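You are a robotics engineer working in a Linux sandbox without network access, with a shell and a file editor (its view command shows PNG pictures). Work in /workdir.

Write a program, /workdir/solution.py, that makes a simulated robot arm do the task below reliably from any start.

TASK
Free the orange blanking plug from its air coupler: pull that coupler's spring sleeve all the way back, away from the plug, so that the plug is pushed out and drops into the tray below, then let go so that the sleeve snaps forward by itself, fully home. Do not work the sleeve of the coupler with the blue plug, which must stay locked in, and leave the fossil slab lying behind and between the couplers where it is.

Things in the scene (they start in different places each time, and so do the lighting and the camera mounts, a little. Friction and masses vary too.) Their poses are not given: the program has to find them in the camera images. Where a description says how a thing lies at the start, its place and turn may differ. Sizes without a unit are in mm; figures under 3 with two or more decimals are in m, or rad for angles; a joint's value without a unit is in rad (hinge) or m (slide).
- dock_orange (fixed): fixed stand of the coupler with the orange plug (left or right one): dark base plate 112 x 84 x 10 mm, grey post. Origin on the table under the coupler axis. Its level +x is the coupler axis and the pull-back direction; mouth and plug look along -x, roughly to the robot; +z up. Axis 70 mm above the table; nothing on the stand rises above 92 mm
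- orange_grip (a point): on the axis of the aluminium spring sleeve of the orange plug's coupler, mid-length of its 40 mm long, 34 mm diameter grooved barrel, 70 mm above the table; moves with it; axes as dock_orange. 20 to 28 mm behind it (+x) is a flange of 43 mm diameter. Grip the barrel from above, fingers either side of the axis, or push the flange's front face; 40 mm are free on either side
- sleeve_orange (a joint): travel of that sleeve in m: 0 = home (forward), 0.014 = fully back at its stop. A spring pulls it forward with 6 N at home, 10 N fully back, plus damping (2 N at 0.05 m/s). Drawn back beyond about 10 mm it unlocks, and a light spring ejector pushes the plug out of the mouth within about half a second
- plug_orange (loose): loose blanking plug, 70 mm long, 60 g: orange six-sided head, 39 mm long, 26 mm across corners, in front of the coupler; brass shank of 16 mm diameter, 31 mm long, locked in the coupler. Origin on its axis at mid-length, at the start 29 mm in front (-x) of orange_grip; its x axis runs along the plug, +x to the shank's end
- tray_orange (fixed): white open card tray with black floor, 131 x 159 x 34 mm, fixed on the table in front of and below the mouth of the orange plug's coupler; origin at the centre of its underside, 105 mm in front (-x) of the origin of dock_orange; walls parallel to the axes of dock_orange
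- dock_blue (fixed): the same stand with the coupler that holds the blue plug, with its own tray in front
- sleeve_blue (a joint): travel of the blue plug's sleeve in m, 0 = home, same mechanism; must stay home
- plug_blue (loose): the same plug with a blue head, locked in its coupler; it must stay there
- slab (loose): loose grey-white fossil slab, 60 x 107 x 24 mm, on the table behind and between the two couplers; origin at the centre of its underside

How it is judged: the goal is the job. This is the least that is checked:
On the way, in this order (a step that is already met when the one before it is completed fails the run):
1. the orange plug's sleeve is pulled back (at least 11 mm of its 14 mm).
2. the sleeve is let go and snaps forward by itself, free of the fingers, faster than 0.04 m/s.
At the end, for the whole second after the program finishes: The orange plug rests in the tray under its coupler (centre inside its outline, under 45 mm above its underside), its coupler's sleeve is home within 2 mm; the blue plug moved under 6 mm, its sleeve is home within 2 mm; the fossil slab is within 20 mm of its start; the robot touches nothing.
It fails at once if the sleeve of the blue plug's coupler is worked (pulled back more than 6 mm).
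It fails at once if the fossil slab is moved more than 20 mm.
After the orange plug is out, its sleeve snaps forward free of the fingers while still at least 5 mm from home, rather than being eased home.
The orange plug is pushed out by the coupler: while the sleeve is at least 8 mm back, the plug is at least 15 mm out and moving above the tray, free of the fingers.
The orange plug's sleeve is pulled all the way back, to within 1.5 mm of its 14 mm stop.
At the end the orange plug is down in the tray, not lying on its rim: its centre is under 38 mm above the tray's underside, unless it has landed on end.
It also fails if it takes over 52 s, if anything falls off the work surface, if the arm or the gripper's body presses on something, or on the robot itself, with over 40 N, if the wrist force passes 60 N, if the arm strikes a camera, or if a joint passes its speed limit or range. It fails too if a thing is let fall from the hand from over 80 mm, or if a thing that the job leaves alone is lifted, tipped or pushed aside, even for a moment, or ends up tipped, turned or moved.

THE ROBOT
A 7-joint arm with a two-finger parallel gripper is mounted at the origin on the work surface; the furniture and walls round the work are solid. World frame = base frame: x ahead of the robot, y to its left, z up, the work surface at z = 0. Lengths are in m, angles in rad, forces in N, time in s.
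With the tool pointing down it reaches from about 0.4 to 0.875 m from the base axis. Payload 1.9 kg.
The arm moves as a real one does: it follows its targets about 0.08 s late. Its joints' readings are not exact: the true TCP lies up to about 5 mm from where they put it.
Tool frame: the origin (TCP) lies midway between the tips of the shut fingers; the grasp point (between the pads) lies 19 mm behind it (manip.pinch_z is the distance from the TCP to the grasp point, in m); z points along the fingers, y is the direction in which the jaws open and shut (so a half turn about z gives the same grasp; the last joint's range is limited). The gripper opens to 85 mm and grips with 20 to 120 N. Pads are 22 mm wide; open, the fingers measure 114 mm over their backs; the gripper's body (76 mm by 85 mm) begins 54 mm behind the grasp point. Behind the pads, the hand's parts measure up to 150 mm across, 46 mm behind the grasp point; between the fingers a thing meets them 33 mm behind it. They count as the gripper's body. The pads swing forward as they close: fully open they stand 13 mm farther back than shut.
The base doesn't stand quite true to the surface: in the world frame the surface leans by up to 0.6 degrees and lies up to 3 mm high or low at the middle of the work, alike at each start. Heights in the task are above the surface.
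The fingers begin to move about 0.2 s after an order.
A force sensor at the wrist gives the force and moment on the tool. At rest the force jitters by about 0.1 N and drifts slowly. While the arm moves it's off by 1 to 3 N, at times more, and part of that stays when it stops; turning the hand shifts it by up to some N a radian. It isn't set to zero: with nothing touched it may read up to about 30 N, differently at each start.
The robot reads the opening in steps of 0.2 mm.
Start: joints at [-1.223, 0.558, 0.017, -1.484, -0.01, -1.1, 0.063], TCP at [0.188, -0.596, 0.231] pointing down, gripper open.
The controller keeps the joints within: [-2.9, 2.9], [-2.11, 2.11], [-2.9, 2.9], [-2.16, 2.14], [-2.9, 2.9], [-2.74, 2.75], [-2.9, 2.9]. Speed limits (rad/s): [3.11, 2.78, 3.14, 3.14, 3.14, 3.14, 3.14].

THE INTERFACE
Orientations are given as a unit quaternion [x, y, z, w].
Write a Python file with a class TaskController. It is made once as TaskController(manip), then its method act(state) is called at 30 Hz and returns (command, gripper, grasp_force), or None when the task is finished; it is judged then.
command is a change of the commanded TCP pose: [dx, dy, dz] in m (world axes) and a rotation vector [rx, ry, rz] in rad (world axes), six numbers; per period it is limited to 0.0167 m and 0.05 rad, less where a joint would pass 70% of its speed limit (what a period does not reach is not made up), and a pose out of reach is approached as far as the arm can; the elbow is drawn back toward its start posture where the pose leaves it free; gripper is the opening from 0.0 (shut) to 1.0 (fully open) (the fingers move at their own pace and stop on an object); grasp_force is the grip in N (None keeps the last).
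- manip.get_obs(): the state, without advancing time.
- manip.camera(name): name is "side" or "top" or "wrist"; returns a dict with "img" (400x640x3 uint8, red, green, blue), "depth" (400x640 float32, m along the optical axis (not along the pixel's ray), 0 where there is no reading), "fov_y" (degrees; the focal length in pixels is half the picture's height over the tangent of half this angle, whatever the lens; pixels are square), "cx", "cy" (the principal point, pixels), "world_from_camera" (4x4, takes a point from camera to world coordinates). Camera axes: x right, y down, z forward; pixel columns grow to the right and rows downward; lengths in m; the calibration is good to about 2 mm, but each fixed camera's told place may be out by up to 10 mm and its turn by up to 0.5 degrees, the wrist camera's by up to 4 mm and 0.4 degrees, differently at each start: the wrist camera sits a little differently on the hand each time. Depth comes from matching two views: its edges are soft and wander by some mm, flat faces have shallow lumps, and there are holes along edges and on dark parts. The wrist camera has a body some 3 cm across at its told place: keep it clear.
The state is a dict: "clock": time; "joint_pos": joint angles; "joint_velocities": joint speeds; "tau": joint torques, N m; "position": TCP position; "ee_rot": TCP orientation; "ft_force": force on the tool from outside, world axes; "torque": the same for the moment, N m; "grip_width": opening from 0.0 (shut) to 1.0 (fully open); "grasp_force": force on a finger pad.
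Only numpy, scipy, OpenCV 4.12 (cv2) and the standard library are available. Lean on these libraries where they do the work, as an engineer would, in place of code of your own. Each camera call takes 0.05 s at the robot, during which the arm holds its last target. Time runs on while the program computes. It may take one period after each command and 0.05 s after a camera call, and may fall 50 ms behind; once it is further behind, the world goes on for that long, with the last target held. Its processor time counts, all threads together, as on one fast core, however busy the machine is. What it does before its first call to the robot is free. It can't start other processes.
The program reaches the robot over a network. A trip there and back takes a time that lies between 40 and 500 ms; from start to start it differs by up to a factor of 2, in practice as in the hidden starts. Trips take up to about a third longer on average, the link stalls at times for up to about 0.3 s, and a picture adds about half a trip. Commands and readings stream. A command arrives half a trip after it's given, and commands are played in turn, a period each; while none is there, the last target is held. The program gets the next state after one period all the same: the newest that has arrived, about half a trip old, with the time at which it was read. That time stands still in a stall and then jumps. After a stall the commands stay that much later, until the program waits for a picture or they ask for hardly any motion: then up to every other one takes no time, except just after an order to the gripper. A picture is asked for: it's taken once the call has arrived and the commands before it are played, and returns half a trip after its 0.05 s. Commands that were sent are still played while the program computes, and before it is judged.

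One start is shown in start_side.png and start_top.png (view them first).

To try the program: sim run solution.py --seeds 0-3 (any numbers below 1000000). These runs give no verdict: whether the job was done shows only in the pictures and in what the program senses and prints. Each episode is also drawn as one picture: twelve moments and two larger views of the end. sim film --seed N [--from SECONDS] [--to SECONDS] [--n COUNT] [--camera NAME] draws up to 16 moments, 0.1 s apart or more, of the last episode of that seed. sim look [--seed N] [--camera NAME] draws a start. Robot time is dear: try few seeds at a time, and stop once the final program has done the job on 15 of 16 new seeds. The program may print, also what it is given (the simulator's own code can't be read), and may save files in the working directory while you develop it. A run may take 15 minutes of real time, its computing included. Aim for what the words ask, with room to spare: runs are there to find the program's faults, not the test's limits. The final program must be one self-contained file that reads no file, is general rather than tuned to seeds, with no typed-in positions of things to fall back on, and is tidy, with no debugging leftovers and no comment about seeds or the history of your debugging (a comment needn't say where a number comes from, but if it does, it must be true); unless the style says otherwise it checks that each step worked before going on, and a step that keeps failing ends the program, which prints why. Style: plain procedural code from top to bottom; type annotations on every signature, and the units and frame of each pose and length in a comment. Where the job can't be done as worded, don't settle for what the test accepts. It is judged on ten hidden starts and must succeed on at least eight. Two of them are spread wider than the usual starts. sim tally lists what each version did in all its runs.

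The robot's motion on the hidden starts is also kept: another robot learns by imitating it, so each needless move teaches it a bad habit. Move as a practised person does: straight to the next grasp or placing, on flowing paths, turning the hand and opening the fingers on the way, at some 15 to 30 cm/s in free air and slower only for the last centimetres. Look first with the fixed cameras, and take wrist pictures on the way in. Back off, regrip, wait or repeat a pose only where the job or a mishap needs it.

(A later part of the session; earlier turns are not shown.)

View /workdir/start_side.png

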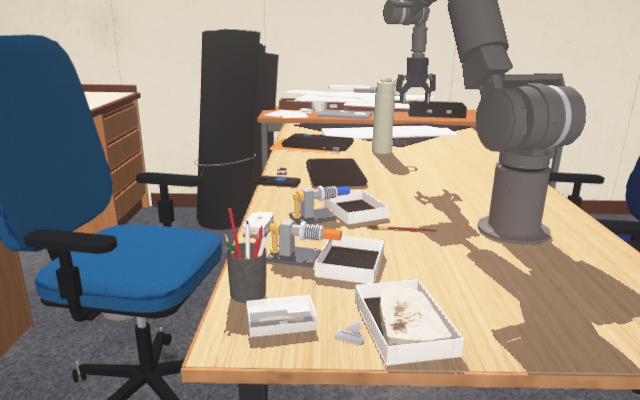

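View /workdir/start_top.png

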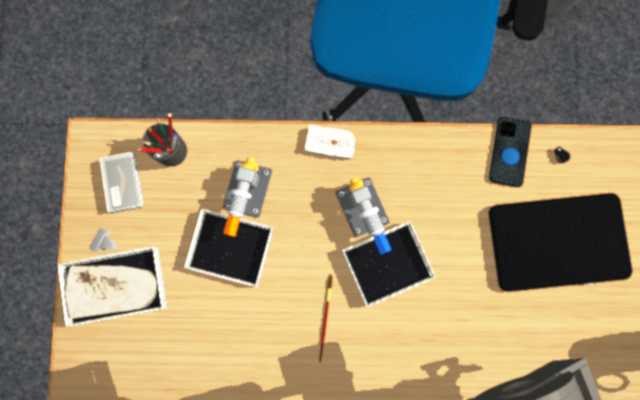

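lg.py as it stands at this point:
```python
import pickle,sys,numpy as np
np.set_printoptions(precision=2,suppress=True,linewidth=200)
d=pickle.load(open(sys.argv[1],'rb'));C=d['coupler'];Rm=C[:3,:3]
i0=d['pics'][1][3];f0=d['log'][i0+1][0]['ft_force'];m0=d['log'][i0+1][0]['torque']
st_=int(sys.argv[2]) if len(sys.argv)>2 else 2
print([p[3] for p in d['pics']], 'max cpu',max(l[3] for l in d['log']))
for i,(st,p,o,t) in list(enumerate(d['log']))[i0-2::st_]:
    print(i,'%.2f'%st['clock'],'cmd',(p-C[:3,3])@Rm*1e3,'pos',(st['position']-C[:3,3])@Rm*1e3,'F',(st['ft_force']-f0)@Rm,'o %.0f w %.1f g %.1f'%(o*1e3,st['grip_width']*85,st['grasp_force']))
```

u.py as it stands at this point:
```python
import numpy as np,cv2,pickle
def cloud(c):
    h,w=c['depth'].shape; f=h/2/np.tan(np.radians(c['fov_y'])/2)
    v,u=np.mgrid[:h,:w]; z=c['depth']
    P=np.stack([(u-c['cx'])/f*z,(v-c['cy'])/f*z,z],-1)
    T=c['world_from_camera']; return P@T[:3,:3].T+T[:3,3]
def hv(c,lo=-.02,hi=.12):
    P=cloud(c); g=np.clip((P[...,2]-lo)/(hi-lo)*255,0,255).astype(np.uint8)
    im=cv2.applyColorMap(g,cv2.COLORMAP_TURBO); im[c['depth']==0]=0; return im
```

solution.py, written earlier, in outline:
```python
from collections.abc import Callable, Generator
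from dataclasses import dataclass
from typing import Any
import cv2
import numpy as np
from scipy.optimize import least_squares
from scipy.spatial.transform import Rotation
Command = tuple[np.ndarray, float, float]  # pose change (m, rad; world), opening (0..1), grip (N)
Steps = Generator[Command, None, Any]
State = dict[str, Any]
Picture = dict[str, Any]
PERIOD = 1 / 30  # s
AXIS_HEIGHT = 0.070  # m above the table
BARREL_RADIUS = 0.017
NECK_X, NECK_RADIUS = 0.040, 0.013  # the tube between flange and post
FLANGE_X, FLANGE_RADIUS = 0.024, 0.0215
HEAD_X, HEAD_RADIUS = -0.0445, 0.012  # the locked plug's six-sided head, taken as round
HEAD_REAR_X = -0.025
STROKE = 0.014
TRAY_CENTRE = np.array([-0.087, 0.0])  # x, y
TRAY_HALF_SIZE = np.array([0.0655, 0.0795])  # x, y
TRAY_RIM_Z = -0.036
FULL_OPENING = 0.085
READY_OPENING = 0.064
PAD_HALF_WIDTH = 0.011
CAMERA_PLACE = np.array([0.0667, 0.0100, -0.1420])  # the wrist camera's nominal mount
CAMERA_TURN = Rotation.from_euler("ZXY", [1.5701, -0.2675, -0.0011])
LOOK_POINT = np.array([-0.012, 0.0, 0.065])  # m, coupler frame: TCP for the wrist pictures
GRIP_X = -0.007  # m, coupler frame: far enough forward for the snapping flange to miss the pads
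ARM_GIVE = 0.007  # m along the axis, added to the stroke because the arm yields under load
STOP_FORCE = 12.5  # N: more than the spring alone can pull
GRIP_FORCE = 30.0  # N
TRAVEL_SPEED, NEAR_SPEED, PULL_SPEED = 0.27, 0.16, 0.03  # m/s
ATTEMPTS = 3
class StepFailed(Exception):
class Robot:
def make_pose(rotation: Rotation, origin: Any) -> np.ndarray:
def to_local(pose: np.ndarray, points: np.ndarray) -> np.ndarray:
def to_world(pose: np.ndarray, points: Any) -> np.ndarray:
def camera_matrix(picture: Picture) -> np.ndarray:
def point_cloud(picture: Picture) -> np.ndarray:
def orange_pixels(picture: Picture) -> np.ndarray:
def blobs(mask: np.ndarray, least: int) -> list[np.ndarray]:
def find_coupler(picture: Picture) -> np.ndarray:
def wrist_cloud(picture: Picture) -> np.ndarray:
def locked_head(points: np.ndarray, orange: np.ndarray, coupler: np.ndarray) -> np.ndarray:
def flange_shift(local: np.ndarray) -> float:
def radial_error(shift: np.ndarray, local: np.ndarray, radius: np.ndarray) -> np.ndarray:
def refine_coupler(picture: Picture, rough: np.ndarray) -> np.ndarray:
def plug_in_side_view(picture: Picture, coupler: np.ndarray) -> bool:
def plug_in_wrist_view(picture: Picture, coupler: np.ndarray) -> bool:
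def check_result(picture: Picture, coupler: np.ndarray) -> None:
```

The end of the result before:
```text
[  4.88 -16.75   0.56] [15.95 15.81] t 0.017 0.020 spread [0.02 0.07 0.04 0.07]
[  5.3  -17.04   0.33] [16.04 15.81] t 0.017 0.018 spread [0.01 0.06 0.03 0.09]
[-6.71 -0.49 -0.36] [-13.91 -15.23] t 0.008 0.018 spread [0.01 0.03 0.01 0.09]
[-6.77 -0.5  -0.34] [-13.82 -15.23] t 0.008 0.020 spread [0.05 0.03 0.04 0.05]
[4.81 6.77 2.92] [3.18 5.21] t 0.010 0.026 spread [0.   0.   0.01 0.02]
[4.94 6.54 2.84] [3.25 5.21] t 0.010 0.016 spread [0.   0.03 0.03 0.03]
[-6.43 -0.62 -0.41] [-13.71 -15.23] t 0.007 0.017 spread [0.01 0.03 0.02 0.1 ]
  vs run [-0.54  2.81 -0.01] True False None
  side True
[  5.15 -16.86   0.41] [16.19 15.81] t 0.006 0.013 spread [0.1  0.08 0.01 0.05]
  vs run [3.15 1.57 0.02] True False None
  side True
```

```bash
cd /workdir; mkdir -p old; mv data/r* old/; cat solution.py wrap.txt > dev.py; sim run dev.py --seeds 3-6
```

```text
seed 3: ran (9.42 s)
  peaks (forces smoothed over 0.04 s; joint_speed as a share of its limit): {'wrist_N': 20.18, 'joint_speed': 0.12}
  printed:
    Done: the orange plug is in its tray and the sleeve is home
    /workdir/data/r378330.pkl
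seed 4: ran (11.24 s)
  peaks (forces smoothed over 0.04 s; joint_speed as a share of its limit): {'wrist_N': 22.57, 'joint_speed': 0.16}
  printed:
    Done: the orange plug is in its tray and the sleeve is home
    /workdir/data/r377043.pkl
seed 5: ran (9.92 s)
  peaks (forces smoothed over 0.04 s; joint_speed as a share of its limit): {'wrist_N': 22.46, 'joint_speed': 0.13}
  printed:
    Done: the orange plug is in its tray and the sleeve is home
    /workdir/data/r352465.pkl
seed 6: ran (11.28 s)
  peaks (forces smoothed over 0.04 s; joint_speed as a share of its limit): {'wrist_N': 23.7, 'joint_speed': 0.15}
  printed:
    Done: the orange plug is in its tray and the sleeve is home
    /workdir/data/r358446.pkl
seed 3 drawn, picture: /workdir/pics/film_11_3.png
seed 4 drawn, picture: /workdir/pics/film_11_4.png
seed 5 drawn, picture: /workdir/pics/film_11_5.png
seed 6 drawn, picture: /workdir/pics/film_11_6.png
4 run
```

```bash
cd /workdir; python3 lg.py data/r377043.pkl 1 | tail -n +26 | head -130; cat > mont.py <<'E'
from u import *
from solution import *
import glob,sys
np.set_printoptions(precision=1,suppress=True)
T=[]
for f in sorted(glob.glob('data/r*')):
    d=pickle.load(open(f,'rb'));C=d['coupler'];Rm=C[:3,:3]
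    s=[p for p in d['pics'] if p[0]=='side'][-1][1];q=camera_matrix(s)@to_local(s['world_from_camera'],to_world(C,[HEAD_X,0,0]));u,v=(q[:2]/q[2]).astype(int)
    w=d['pics'][-1][1]
    T.append(np.hstack([cv2.resize(s['img'][v-50:v+50,u-60:u+60,::-1],(288,240)),cv2.resize(w['img'][80:400,160:480,::-1],(240,240))]))
    L=d['log'];g=np.array([l[0]['grasp_force'] for l in L]);i=np.flatnonzero(g>20);X=np.array([to_local(C,l[0]['position']) for l in L])*1e3;F=np.array([l[0]['ft_force'] for l in L])@Rm;F-=F[i[0]-5]
    P=wrist_cloud(w);o=to_local(C,P[orange_pixels(w)]);o=o[(o[:,2]<-.02)&(o[:,0]<-.02)]
    print(f[5:],[p[0][0] for p in d['pics']],'xy',C[:2,3]*1e3,'yaw %.0f'%np.degrees(np.arcsin(C[1,0])),'grip',X[i[0]],'travel %.2f'%(X[i,0].max()-X[i[0],0]),'F',F[i[-3]],'home %.1f'%(1e3*flange_shift(to_local(C,P[P[...,2]>C[2,3]]))),'plug',np.median(o,0)*1e3,'cpu %.3f'%max(l[3] for l in L))
while len(T)%3:T.append(T[0]*0)
cv2.imwrite('m.png',np.vstack([np.hstack(T[i:i+3]) for i in range(0,len(T),3)]))
E
python3 mont.py
```

View /workdir/m.png

```text
135 5.34 cmd [ -7.    -0.   -13.86] pos [-9.19 -1.16 34.92] F [-1.32 -0.85 -0.17] o 64 w 63.9 g 0.0
136 5.38 cmd [ -7.   -0.  -15.9] pos [-8.2  -0.71 29.44] F [-1.73 -0.28  0.35] o 64 w 63.9 g 0.0
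137 5.42 cmd [ -7.    -0.   -17.31] pos [-6.77  0.07 22.84] F [-0.9  -0.28 -0.88] o 0 w 63.9 g 0.0
138 5.45 cmd [ -7.    -0.   -18.17] pos [-5.52  0.78 17.85] F [-0.7  -0.77 -1.25] o 0 w 63.9 g 0.0
139 5.48 cmd [ -7.    -0.   -18.58] pos [-4.29  1.54 12.97] F [ 0.84 -0.93 -0.88] o 0 w 63.9 g 0.0
140 5.52 cmd [ -7.   -0.  -18.7] pos [-3.11  2.26  8.28] F [ 0.22  0.51 -1.38] o 0 w 63.9 g 0.0
141 5.55 cmd [ -7.   -0.  -18.7] pos [-2.39  2.68  3.54] F [ 0.41  0.36 -0.64] o 0 w 63.9 g 0.0
142 5.58 cmd [ -7.   -0.  -18.7] pos [-2.25  2.7   0.  ] F [0.8  0.78 0.04] o 0 w 63.9 g 0.0
143 5.60 cmd [ -7.   -0.  -18.7] pos [-2.43  2.55 -3.41] F [ 1.03  0.79 -0.05] o 0 w 63.9 g 0.0
144 5.63 cmd [ -7.   -0.  -18.7] pos [-2.98  2.07 -7.62] F [ 0.5   0.65 -0.1 ] o 0 w 63.9 g 0.0
145 5.63 cmd [ -7.   -0.  -18.7] pos [-2.98  2.07 -7.62] F [ 0.5   0.65 -0.1 ] o 0 w 63.9 g 0.0
146 5.67 cmd [ -7.   -0.  -18.7] pos [ -3.65   1.48 -11.23] F [ 0.49 -0.54 -0.08] o 0 w 63.9 g 0.0
147 5.72 cmd [ -7.   -0.  -18.7] pos [ -4.81   0.87 -15.31] F [ 0.39 -0.65  0.64] o 0 w 63.9 g 0.0
148 5.75 cmd [ -7.   -0.  -18.7] pos [ -5.43   0.56 -17.08] F [ 0.55  0.01 -0.01] o 0 w 63.9 g 0.0
149 5.81 cmd [ -7.   -0.  -18.7] pos [ -5.91   0.25 -18.41] F [ 0.09 -0.04 -0.09] o 0 w 63.9 g 0.0
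150 5.84 cmd [ -7.   -0.  -18.7] pos [ -5.98   0.28 -18.42] F [-0.17 -0.08  0.01] o 0 w 63.9 g 0.0
151 5.88 cmd [ -7.   -0.  -18.7] pos [ -6.08   0.19 -18.37] F [ 0.02 -0.23 -0.24] o 0 w 61.6 g 0.0
152 5.89 cmd [ -7.   -0.  -18.7] pos [ -6.18   0.16 -18.36] F [ 0.   -0.22 -0.42] o 0 w 59.4 g 0.0
153 5.92 cmd [ -7.   -0.  -18.7] pos [ -6.36   0.03 -18.32] F [ 0.06 -0.29 -0.15] o 0 w 54.7 g 0.0
154 5.98 cmd [ -7.   -0.  -18.7] pos [ -6.7   -0.17 -18.23] F [ 0.13 -0.23 -0.01] o 0 w 45.9 g 0.0
155 6.01 cmd [ -7.   -0.  -18.7] pos [ -6.85  -0.27 -18.21] F [ 0.1  -0.33 -0.13] o 0 w 42.2 g 0.0
156 6.03 cmd [ -7.   -0.  -18.7] pos [ -6.98  -0.35 -18.18] F [ 0.27 -0.2  -0.11] o 0 w 38.4 g 0.0
157 6.07 cmd [ -7.   -0.  -18.7] pos [ -7.19  -0.64 -18.15] F [  0.06 -12.75   6.15] o 0 w 33.5 g 9.2
158 6.11 cmd [ -6.98  -0.   -18.7 ] pos [ -7.15  -0.88 -18.01] F [0.31 1.58 6.09] o 0 w 32.9 g 36.2
159 6.13 cmd [ -6.82  -0.01 -18.69] pos [ -7.22  -0.81 -17.98] F [4.96 1.21 0.87] o 0 w 32.9 g 35.7
160 6.17 cmd [ -6.45  -0.02 -18.68] pos [ -7.18  -0.85 -17.96] F [ 5.82  1.21 -0.83] o 0 w 32.9 g 35.6
161 6.21 cmd [ -5.83  -0.05 -18.66] pos [ -7.21  -0.82 -17.9 ] F [ 8.4   1.99 -4.53] o 0 w 32.9 g 35.2
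162 6.24 cmd [ -4.98  -0.09 -18.63] pos [ -7.22  -0.88 -17.88] F [ 9.63  2.33 -7.45] o 0 w 32.9 g 34.9
163 6.28 cmd [ -4.    -0.13 -18.6 ] pos [ -7.23  -0.82 -17.86] F [ 10.97   2.78 -10.26] o 0 w 32.9 g 34.6
164 6.32 cmd [ -3.01  -0.17 -18.57] pos [ -7.19  -0.84 -17.8 ] F [ 12.75   3.28 -13.65] o 0 w 32.9 g 34.3
165 6.35 cmd [ -2.01  -0.21 -18.53] pos [ -7.18  -0.81 -17.75] F [ 13.98   3.64 -16.38] o 0 w 32.9 g 34.0
166 6.38 cmd [ -1.01  -0.25 -18.5 ] pos [ -7.23  -0.85 -17.75] F [ 15.16   4.1  -18.24] o 0 w 32.9 g 33.8
167 6.40 cmd [ -0.01  -0.29 -18.47] pos [ -7.22  -0.82 -17.77] F [ 16.19   4.62 -16.43] o 0 w 32.9 g 34.0
168 6.43 cmd [  0.99  -0.34 -18.44] pos [ -7.21  -0.86 -17.83] F [ 16.86   5.73 -12.33] o 0 w 32.9 g 34.4
169 6.47 cmd [  1.99  -0.38 -18.4 ] pos [ -7.2   -0.87 -17.85] F [16.78  6.56 -8.85] o 0 w 32.9 g 34.8
170 6.49 cmd [  2.99  -0.42 -18.37] pos [ -7.18  -0.83 -17.88] F [12.15  4.55 -8.05] o 0 w 32.9 g 34.8
171 6.53 cmd [  3.99  -0.46 -18.34] pos [ -7.1   -0.82 -17.91] F [ 6.64  3.24 -3.7 ] o 0 w 32.9 g 35.2
172 6.56 cmd [  4.98  -0.51 -18.3 ] pos [ -7.1   -0.83 -17.98] F [3.08 5.11 2.23] o 0 w 32.9 g 35.8
173 6.59 cmd [  5.98  -0.55 -18.27] pos [ -7.09  -0.86 -17.99] F [-1.1   5.69  4.37] o 0 w 32.9 g 36.0
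174 6.62 cmd [  6.98  -0.59 -18.24] pos [ -7.06  -0.86 -18.  ] F [-3.54  5.91  5.82] o 0 w 32.9 g 36.2
175 6.63 cmd [  7.98  -0.63 -18.2 ] pos [ -7.1   -0.9  -18.02] F [-5.18  5.43  7.7 ] o 0 w 32.9 g 36.4
176 6.67 cmd [  8.98  -0.67 -18.17] pos [ -6.98  -0.87 -18.05] F [-6.99  4.7  11.02] o 0 w 32.9 g 36.7
177 6.74 cmd [  9.98  -0.72 -18.14] pos [ -5.67  -0.89 -18.06] F [-8.19  3.29 11.48] o 0 w 32.9 g 36.8
178 6.78 cmd [ 10.98  -0.76 -18.1 ] pos [ -4.69  -0.91 -18.02] F [-8.3   2.24 10.87] o 0 w 32.9 g 36.8
179 6.82 cmd [ 11.94  -0.8  -18.07] pos [ -3.93  -0.91 -18.05] F [-8.56  1.9  11.51] o 0 w 32.9 g 36.8
180 6.85 cmd [ 12.76  -0.83 -18.04] pos [ -3.16  -0.88 -18.02] F [-8.76  1.04 12.2 ] o 0 w 32.9 g 36.9
181 6.88 cmd [ 13.36  -0.86 -18.03] pos [ -2.61  -0.92 -18.04] F [-8.74  0.44 12.17] o 0 w 32.9 g 36.9
182 6.91 cmd [ 13.7   -0.87 -18.01] pos [ -1.86  -0.91 -18.01] F [-8.73 -0.11 12.77] o 0 w 32.9 g 36.9
183 6.95 cmd [ 13.84  -0.88 -18.01] pos [ -0.92  -0.9  -17.99] F [-9.01 -1.12 13.44] o 0 w 32.9 g 36.9
184 6.98 cmd [ 13.85  -0.88 -18.01] pos [ -0.2  -0.9 -18. ] F [-8.76 -2.23 13.18] o 0 w 32.9 g 37.0
185 7.01 cmd [ 13.85  -0.88 -18.01] pos [  0.36  -0.89 -17.99] F [-9.19 -2.92 13.26] o 0 w 32.9 g 37.0
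186 7.04 cmd [ 13.85  -0.88 -18.01] pos [  1.09  -0.9  -17.99] F [-9.88 -3.96 13.39] o 0 w 32.9 g 37.0
187 7.07 cmd [ 13.85  -0.88 -18.01] pos [  1.66  -0.9  -17.98] F [-10.03  -5.19  13.48] o 0 w 32.9 g 37.0
188 7.10 cmd [ 13.85  -0.88 -18.01] pos [  2.54  -0.91 -17.96] F [-10.31  -5.92  12.45] o 0 w 32.9 g 37.0
189 7.15 cmd [ 13.85  -0.88 -18.01] pos [  3.64  -0.95 -18.05] F [-10.16  -5.04  12.41] o 0 w 32.9 g 37.1
190 7.18 cmd [ 13.85  -0.88 -18.01] pos [  4.35  -0.94 -18.12] F [-10.53  -4.64  12.96] o 0 w 32.9 g 37.2
191 7.22 cmd [ 13.85  -0.88 -18.01] pos [  4.96  -0.93 -18.16] F [-10.2   -4.99  12.72] o 0 w 32.9 g 37.2
192 7.24 cmd [ 13.85  -0.88 -18.01] pos [  5.34  -0.93 -18.17] F [-10.64  -4.39  10.24] o 0 w 32.9 g 37.0
193 7.28 cmd [ 13.85  -0.88 -18.01] pos [  5.72  -0.95 -18.25] F [-10.23  -3.02   9.07] o 0 w 32.9 g 36.9
194 7.30 cmd [ 13.85  -0.88 -18.01] pos [  5.95  -0.98 -18.28] F [-9.75 -1.94 11.95] o 0 w 32.9 g 37.2
195 7.33 cmd [ 13.85  -0.88 -18.01] pos [  6.19  -0.99 -18.27] F [-10.01  -0.4   10.97] o 0 w 32.9 g 37.1
196 7.37 cmd [ 13.85  -0.88 -18.01] pos [  6.41  -0.97 -18.25] F [-10.09   0.59   8.53] o 0 w 32.9 g 36.9
197 7.40 cmd [ 13.85  -0.88 -18.01] pos [  6.56  -1.   -18.23] F [-10.15   1.73   7.69] o 0 w 32.9 g 36.8
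198 7.42 cmd [ 13.85  -0.88 -18.01] pos [  6.61  -1.02 -18.23] F [-10.31   2.72   7.49] o 0 w 32.9 g 36.8
199 7.46 cmd [ 13.85  -0.88 -18.01] pos [  6.79  -1.02 -18.2 ] F [-10.41   4.02   7.39] o 0 w 32.9 g 36.7
200 7.47 cmd [ 13.85  -0.88 -18.01] pos [  6.84  -1.02 -18.22] F [-10.47   4.66   7.2 ] o 0 w 32.9 g 36.7
201 7.51 cmd [ 13.85  -0.88 -18.01] pos [  6.99  -1.01 -18.21] F [-10.42   5.68   6.76] o 0 w 32.9 g 36.7
202 7.58 cmd [ 13.85  -0.88 -18.01] pos [  7.15  -1.03 -18.24] F [-14.37   8.46  10.39] o 64 w 32.9 g 37.1
203 7.98 cmd [ 13.85  -0.88 -18.01] pos [  7.16  -1.01 -18.21] F [-14.01   8.07  10.12] o 64 w 32.9 g 37.0
204 8.02 cmd [ 13.85  -0.88 -18.01] pos [  7.14  -1.03 -18.25] F [-13.95   7.85  10.04] o 64 w 32.9 g 37.0
205 8.08 cmd [ 13.85  -0.88 -18.01] pos [  7.18  -1.01 -18.23] F [-13.87   7.85  10.07] o 64 w 32.9 g 37.0
206 8.12 cmd [ 13.85  -0.88 -18.01] pos [  7.14  -1.03 -18.25] F [-13.87   7.85  10.06] o 64 w 32.9 g 37.0
207 8.15 cmd [ 13.85  -0.88 -18.01] pos [  7.12  -1.04 -18.24] F [-13.93   7.83  10.06] o 64 w 32.9 g 37.0
208 8.18 cmd [ 13.85  -0.88 -18.01] pos [  7.18  -0.99 -18.22] F [-13.86   7.87  10.02] o 64 w 32.9 g 37.0
209 8.22 cmd [ 13.85  -0.88 -18.01] pos [  7.12  -1.03 -18.24] F [-13.88   7.91  10.1 ] o 64 w 32.9 g 37.0
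210 8.26 cmd [ 13.85  -0.88 -18.01] pos [  7.16  -1.   -18.23] F [-13.83   7.95  10.01] o 64 w 32.9 g 37.0
211 8.29 cmd [ 13.85  -0.88 -18.01] pos [  7.15  -1.02 -18.23] F [-13.92   7.82  10.07] o 64 w 32.9 g 37.0
212 8.32 cmd [ 13.85  -0.88 -18.01] pos [  7.15  -1.05 -18.24] F [-13.87   7.98  10.04] o 64 w 32.9 g 37.0
213 8.37 cmd [ 13.85  -0.88 -18.01] pos [  7.14  -1.   -18.21] F [-11.14   8.37   7.86] o 64 w 32.9 g 36.9
214 8.40 cmd [ 13.85  -0.88 -18.01] pos [  7.14  -1.02 -18.17] F [-11.65   8.38   3.44] o 64 w 32.9 g 36.4
215 8.42 cmd [ 13.85  -0.88 -18.01] pos [  7.14  -1.03 -18.17] F [-13.57   8.2    3.42] o 64 w 32.9 g 36.4
216 8.45 cmd [ 13.85  -0.88 -18.01] pos [  7.15  -1.03 -18.22] F [-11.97   7.99  -0.76] o 64 w 33.5 g 13.9
217 8.49 cmd [ 13.84  -0.88 -17.98] pos [  8.    -1.76 -18.14] F [-0.6   0.45  0.13] o 64 w 38.8 g 0.0
218 8.52 cmd [ 13.77  -0.88 -17.76] pos [  8.65  -2.29 -18.01] F [-1.78 -0.61 -0.39] o 64 w 42.5 g 0.0
219 8.55 cmd [ 13.59  -0.87 -17.19] pos [  9.63  -2.88 -17.83] F [-0.93 -0.38 -0.35] o 64 w 47.5 g 0.0
220 8.60 cmd [ 13.27  -0.86 -16.15] pos [ 11.11  -3.29 -17.57] F [-0.26 -0.77 -0.59] o 64 w 54.7 g 0.0
221 8.63 cmd [ 12.77  -0.84 -14.54] pos [ 11.96  -3.22 -17.4 ] F [-0.1  -0.8  -0.43] o 64 w 59.6 g 0.0
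222 8.66 cmd [ 12.07  -0.82 -12.31] pos [ 12.4   -2.99 -17.35] F [ 0.59 -0.34  0.38] o 64 w 62.9 g 0.0
223 8.69 cmd [11.18 -0.79 -9.44] pos [ 12.73  -2.5  -17.32] F [ 0.27  0.05 -0.26] o 64 w 63.9 g 0.0
224 8.72 cmd [10.1  -0.75 -5.96] pos [ 12.93  -2.17 -17.36] F [-0.26  0.2  -0.01] o 64 w 63.9 g 0.0
225 8.75 cmd [ 8.84 -0.71 -1.92] pos [ 13.2   -1.84 -17.36] F [-0.07  0.04 -0.36] o 64 w 63.9 g 0.0
226 8.80 cmd [ 7.43 -0.66  2.6 ] pos [ 13.5   -1.55 -17.34] F [0.36 0.14 0.08] o 64 w 63.9 g 0.0
227 8.83 cmd [ 5.91 -0.61  7.48] pos [ 13.42  -1.49 -17.33] F [-0.18  0.05 -0.05] o 64 w 63.9 g 0.0
228 8.87 cmd [ 4.34 -0.56 12.54] pos [ 13.37  -1.51 -17.24] F [-0.1  -0.24 -0.12] o 64 w 63.9 g 0.0
229 8.88 cmd [ 2.75 -0.5  17.63] pos [ 13.35  -1.51 -17.14] F [ 0.01 -0.08  0.26] o 64 w 63.9 g 0.0
230 8.92 cmd [ 1.16 -0.45 22.72] pos [ 13.06  -1.61 -17.07] F [ 0.16  0.2  -0.18] o 64 w 63.9 g 0.0
231 8.97 cmd [-0.42 -0.39 27.82] pos [ 12.01  -1.93 -16.96] F [ 1.1   0.39 -0.45] o 64 w 63.9 g 0.0
232 9.00 cmd [-2.01 -0.34 32.91] pos [ 11.14  -2.17 -16.31] F [ 0.41 -0.21 -1.07] o 64 w 63.9 g 0.0
233 9.02 cmd [-3.59 -0.29 38.  ] pos [ 10.71  -2.24 -15.68] F [ 0.52 -0.28 -1.16] o 64 w 63.9 g 0.0
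234 9.05 cmd [-5.13 -0.23 42.95] pos [  9.9   -2.23 -13.59] F [-0.72 -0.18 -0.31] o 64 w 63.9 g 0.0
235 9.07 cmd [-6.58 -0.18 47.59] pos [  9.3   -2.07 -11.33] F [-0.09 -0.27  0.13] o 64 w 63.9 g 0.0
236 9.09 cmd [-7.89 -0.14 51.79] pos [ 8.99 -1.93 -9.47] F [ 0.15 -0.74  0.33] o 64 w 63.9 g 0.0
237 9.12 cmd [-9.02 -0.1  55.44] pos [ 8.35 -1.54 -4.97] F [ 0.32 -1.35  0.67] o 64 w 63.9 g 0.0
238 9.20 cmd [-9.98 -0.07 58.5 ] pos [ 6.84 -0.35  7.74] F [-0.91  0.39  0.76] o 64 w 63.9 g 0.0
239 9.23 cmd [-10.73  -0.04  60.92] pos [ 6.06  0.23 14.01] F [ 1.28 -1.16 -0.48] o 64 w 63.9 g 0.0
240 9.26 cmd [-11.29  -0.02  62.71] pos [ 5.4   0.67 18.7 ] F [ 1.39 -0.73  0.21] o 64 w 63.9 g 0.0
241 9.28 cmd [-11.66  -0.01  63.92] pos [ 4.65  1.   23.34] F [ 1.89 -0.01 -0.28] o 64 w 63.9 g 0.0
242 9.32 cmd [-11.88  -0.    64.62] pos [ 3.47  1.41 29.29] F [0.52 0.6  0.64] o 64 w 63.9 g 0.0
243 9.35 cmd [-11.98  -0.    64.93] pos [ 2.14  1.71 35.01] F [0.28 0.23 1.53] o 64 w 63.9 g 0.0
244 9.39 cmd [-12.  -0.  65.] pos [ 0.33  1.92 41.76] F [0.22 0.41 0.25] o 64 w 63.9 g 0.0
245 9.43 cmd [-12.  -0.  65.] pos [-1.21  2.   46.77] F [0.32 1.08 0.39] o 64 w 63.9 g 0.0
r352465.pkl ['t', 'w', 's', 'w'] xy [ 521.  -201.9] yaw -7 grip [ -7.5  -0.4 -18. ] travel 14.27 F [-12.6   0.2  12.2] home -0.1 plug [-99.2  -2.4 -44.8] cpu 0.024
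r358446.pkl ['t', 'w', 's', 'w'] xy [535.8 152.2] yaw -4 grip [ -6.9  -0.7 -17.7] travel 14.36 F [-10.    7.5  11. ] home 0.5 plug [-99.1  -2.7 -43.8] cpu 0.028
r377043.pkl ['t', 'w', 's', 'w'] xy [513.9 128.8] yaw -14 grip [ -7.2  -0.9 -18. ] travel 14.33 F [-11.2   8.7   8. ] home 0.6 plug [-103.8    1.2  -44.1] cpu 0.031
r378330.pkl ['t', 'w', 's', 'w'] xy [ 589.9 -215.9] yaw 3 grip [ -7.8  -0.8 -17.8] travel 14.40 F [-10.2  -0.8  11.2] home 0.4 plug [-102.8   -2.7  -44.1] cpu 0.034
```

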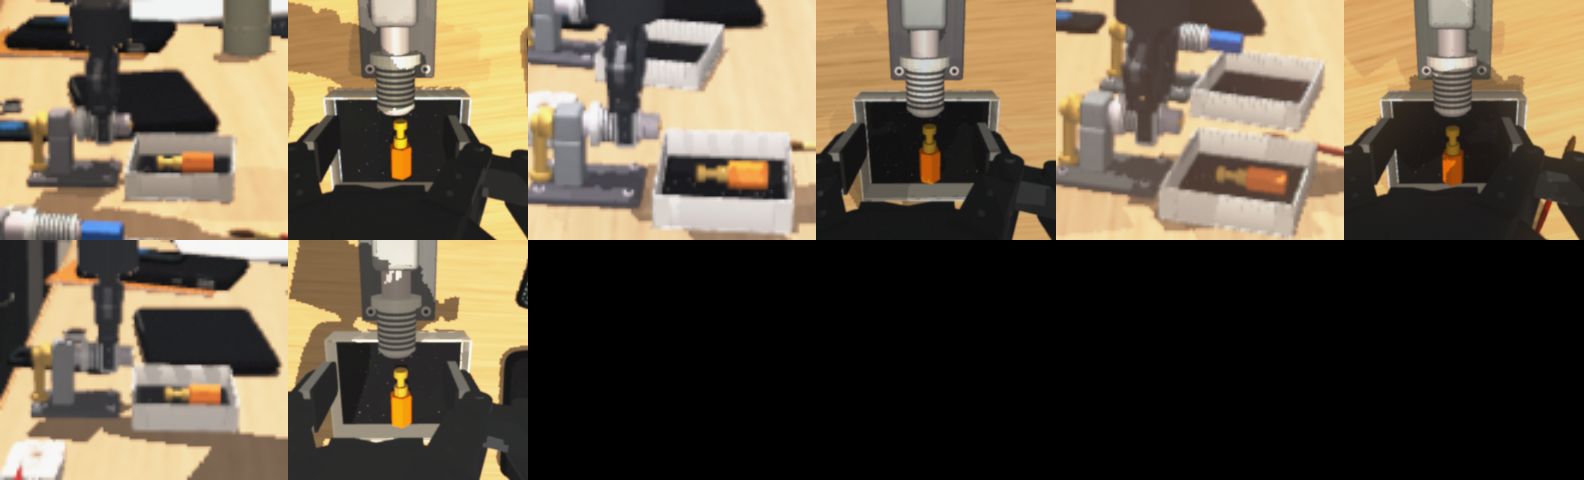

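```bash
cd /workdir; python3 -c "
import pickle,glob,numpy as np
from scipy.optimize import least_squares
A=[]
for f in glob.glob('data/r*')+glob.glob('old/r*'):
  for l in pickle.load(open(f,'rb'))['log']: p=l[0]['position'];A.append([np.hypot(*p[:2]),p[2],*l[0]['joint_pos']])
A=np.array(A);print(A.min(0),A.max(0))
g=lambda x,r,z:(r*r+(z+x[0])**2-x[1])/x[2]
s=least_squares(lambda x:g(x,A[:,0],A[:,1])-np.cos(A[:,5]),[.1,.4,.4]);print(s.x,abs(s.fun).max())
for z in(.051,.135):print(z,[(r,round(float(np.arccos(g(s.x,r,z))),2)) for r in(.38,.4,.42,.44,.46,.48)])
"
for s in 11 12 13 14 15 16 17 18 19 20 21 22; do sim look --seed $s --camera top; done | sed 's/picture: //' > l.txt; python3 -c "
import cv2,numpy as np
I=[cv2.imread(f.strip())[60:360,40:560] for f in open('l.txt')]
cv2.imwrite('m.png',np.vstack([np.hstack(I[i:i+3]) for i in range(0,12,3)]))"
```

View /workdir/m.png

```text
[ 0.46690872  0.04933332 -1.2228401   0.37510723 -0.07493944 -2.07365542
 -0.17897444 -1.09964435 -0.74371859] [ 0.64036029  0.23296449  0.40929227  0.77491767  0.25200006 -1.48477413
  0.07178848 -0.49717259  0.7501956 ]
[-0.0009588   0.41935895  0.40130595] 0.05693005005892644
0.051 [(0.38, 2.32), (0.4, 2.27), (0.42, 2.21), (0.44, 2.16), (0.46, 2.11), (0.48, 2.05)]
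0.135 [(0.38, 2.27), (0.4, 2.22), (0.42, 2.17), (0.44, 2.12), (0.46, 2.06), (0.48, 2.01)]
```

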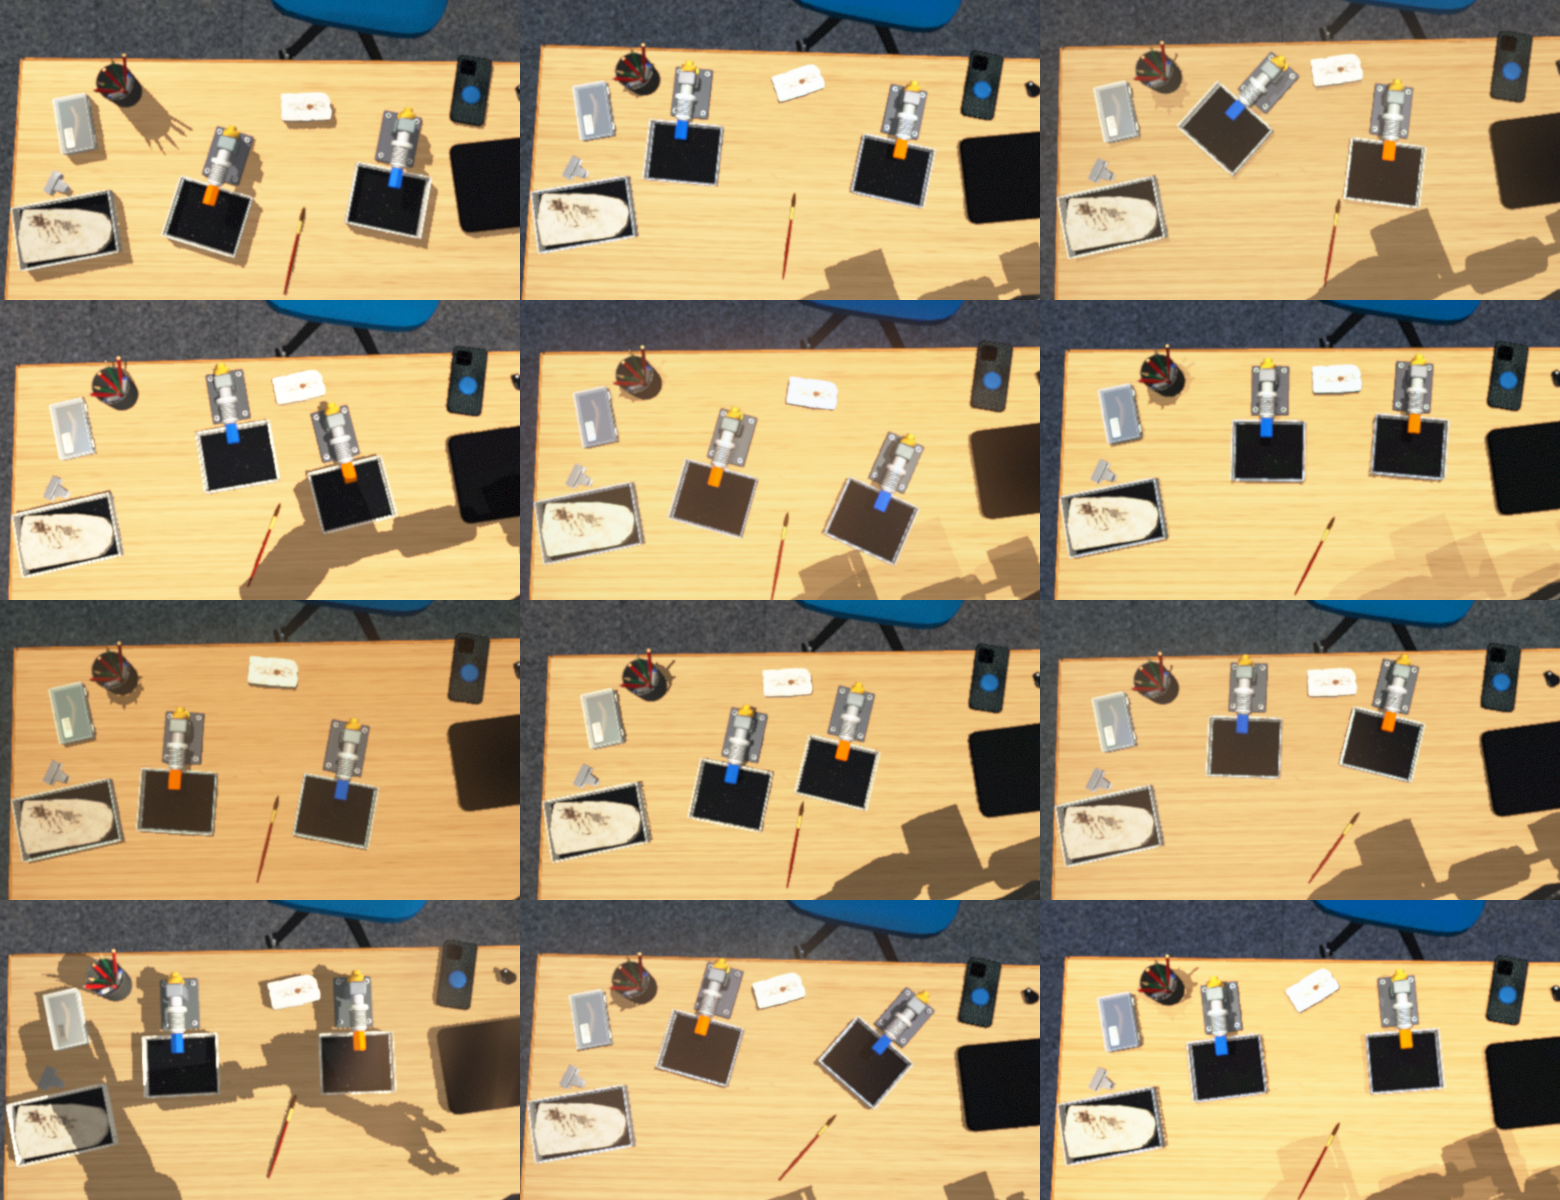

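```bash
cd /workdir; cat > kin.py <<'E'
import pickle,glob,numpy as np
from scipy.optimize import least_squares
from scipy.spatial.transform import Rotation as R
A=[]
for f in glob.glob('data/r*')+glob.glob('old/r*'):
  for l in pickle.load(open(f,'rb'))['log'][::5]: A.append([*l[0]['position'],*l[0]['joint_pos']])
A=np.array(A)
def fk(x,q):
    q=np.atleast_2d(q);r=R.identity(len(q));p=np.zeros((len(q),3))
    off={0:[0,0,x[0]],2:[x[4],0,x[1]],4:[x[5],0,x[2]],6:[0,0,x[3]]}
    for i,(ax,s) in enumerate(zip('zyzyzyz',[1,1,1,-1,1,-1,1])):
        r=r*R.from_euler(ax,s*q[:,i:i+1])
        if i in off:p=p+r.apply(off[i])
    return p
s=least_squares(lambda x:(fk(x,A[:,3:])-A[:,:3]).ravel(),[.35,.45,.45,.3,0,0]);print(s.x,abs(s.fun).max())
for z in(.051,.135):
  for r in(.38,.4,.42,.44,.46,.48):
    t=least_squares(lambda y:fk(s.x,[0,y[0],0,y[1],0,y[0]-y[1]-np.pi,0])[0]-[r,0,z],[.5,-2]);print(z,r,t.x.round(2))
E
python3 kin.py
```

```text
[ 0.51553103  0.62302008  0.40329983  0.61405735 -0.03392314  0.04679876] 0.04046507329221655
0.051 0.38 [ 0.55 -2.27]
0.051 0.4 [ 0.57 -2.22]
0.051 0.42 [ 0.58 -2.18]
0.051 0.44 [ 0.59 -2.13]
0.051 0.46 [ 0.6  -2.08]
0.051 0.48 [ 0.62 -2.04]
0.135 0.38 [ 0.37 -2.18]
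0.135 0.4 [ 0.39 -2.14]
0.135 0.42 [ 0.41 -2.09]
0.135 0.44 [ 0.43 -2.05]
0.135 0.46 [ 0.45 -2.01]
0.135 0.48 [ 0.47 -1.96]
```

```bash
cd /workdir; cat > kin.py <<'E'
import pickle,glob,numpy as np,itertools
from scipy.optimize import least_squares
from scipy.spatial.transform import Rotation as R
A=[];Q=[]
for f in glob.glob('data/r*')+glob.glob('old/r*'):
  for l in pickle.load(open(f,'rb'))['log'][::7]: A.append([*l[0]['position'],*l[0]['joint_pos']]);Q.append(l[0]['ee_rot'])
A=np.array(A)
def fk(x,q,S):
    q=np.atleast_2d(q);r=R.identity(len(q));p=np.zeros((len(q),3))
    off={0:[x[6],x[7],x[0]],2:[x[4],x[8],x[1]],4:[x[5],x[9],x[2]],5:[0,0,x[3]]}
    for i,(ax,s) in enumerate(zip('zyzyzyz',S)):
        r=r*R.from_euler(ax,s*q[:,i:i+1])
        if i in off:p=p+r.apply(off[i])
    return p
best=[]
for a,b,c in itertools.product((1,-1),repeat=3):
    S=[a,1,b,-1,c,-1,1];x0=np.array([.35,.45,.45,.3,0,0,0,0,0,0])
    s=least_squares(lambda x:np.r_[(fk(x,A[:,3:],S)-A[:,:3]).ravel(),1e-3*(x-x0)],x0);best.append((s.cost,S,s.x,abs(s.fun).max()))
_,S,x,e=min(best,key=lambda t:t[0]);print(S,x.round(3),e)
for z in(.051,.135):
  for r in(.38,.4,.42,.44,.46,.48):
    def f(y):
        p=fk(x,[0,y[0],0,y[1],0,y[0]-y[1]-np.pi,0],S)[0];return [np.hypot(*p[:2])-r,p[2]-z]
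    print(z,r,least_squares(f,[.5,-2]).x.round(2))
E
python3 kin.py
```

```text
[1, 1, 1, -1, 1, -1, 1] [ 0.301  0.51   0.396  0.322 -0.    -0.     0.     0.09  -0.07  -0.054] 8.999963344901288e-05
0.051 0.38 [ 0.51 -2.3 ]
0.051 0.4 [ 0.53 -2.25]
0.051 0.42 [ 0.54 -2.2 ]
0.051 0.44 [ 0.56 -2.14]
0.051 0.46 [ 0.58 -2.09]
0.051 0.48 [ 0.6  -2.04]
0.135 0.38 [ 0.32 -2.24]
0.135 0.4 [ 0.34 -2.19]
0.135 0.42 [ 0.37 -2.14]
0.135 0.44 [ 0.4  -2.09]
0.135 0.46 [ 0.43 -2.04]
0.135 0.48 [ 0.45 -1.99]
```

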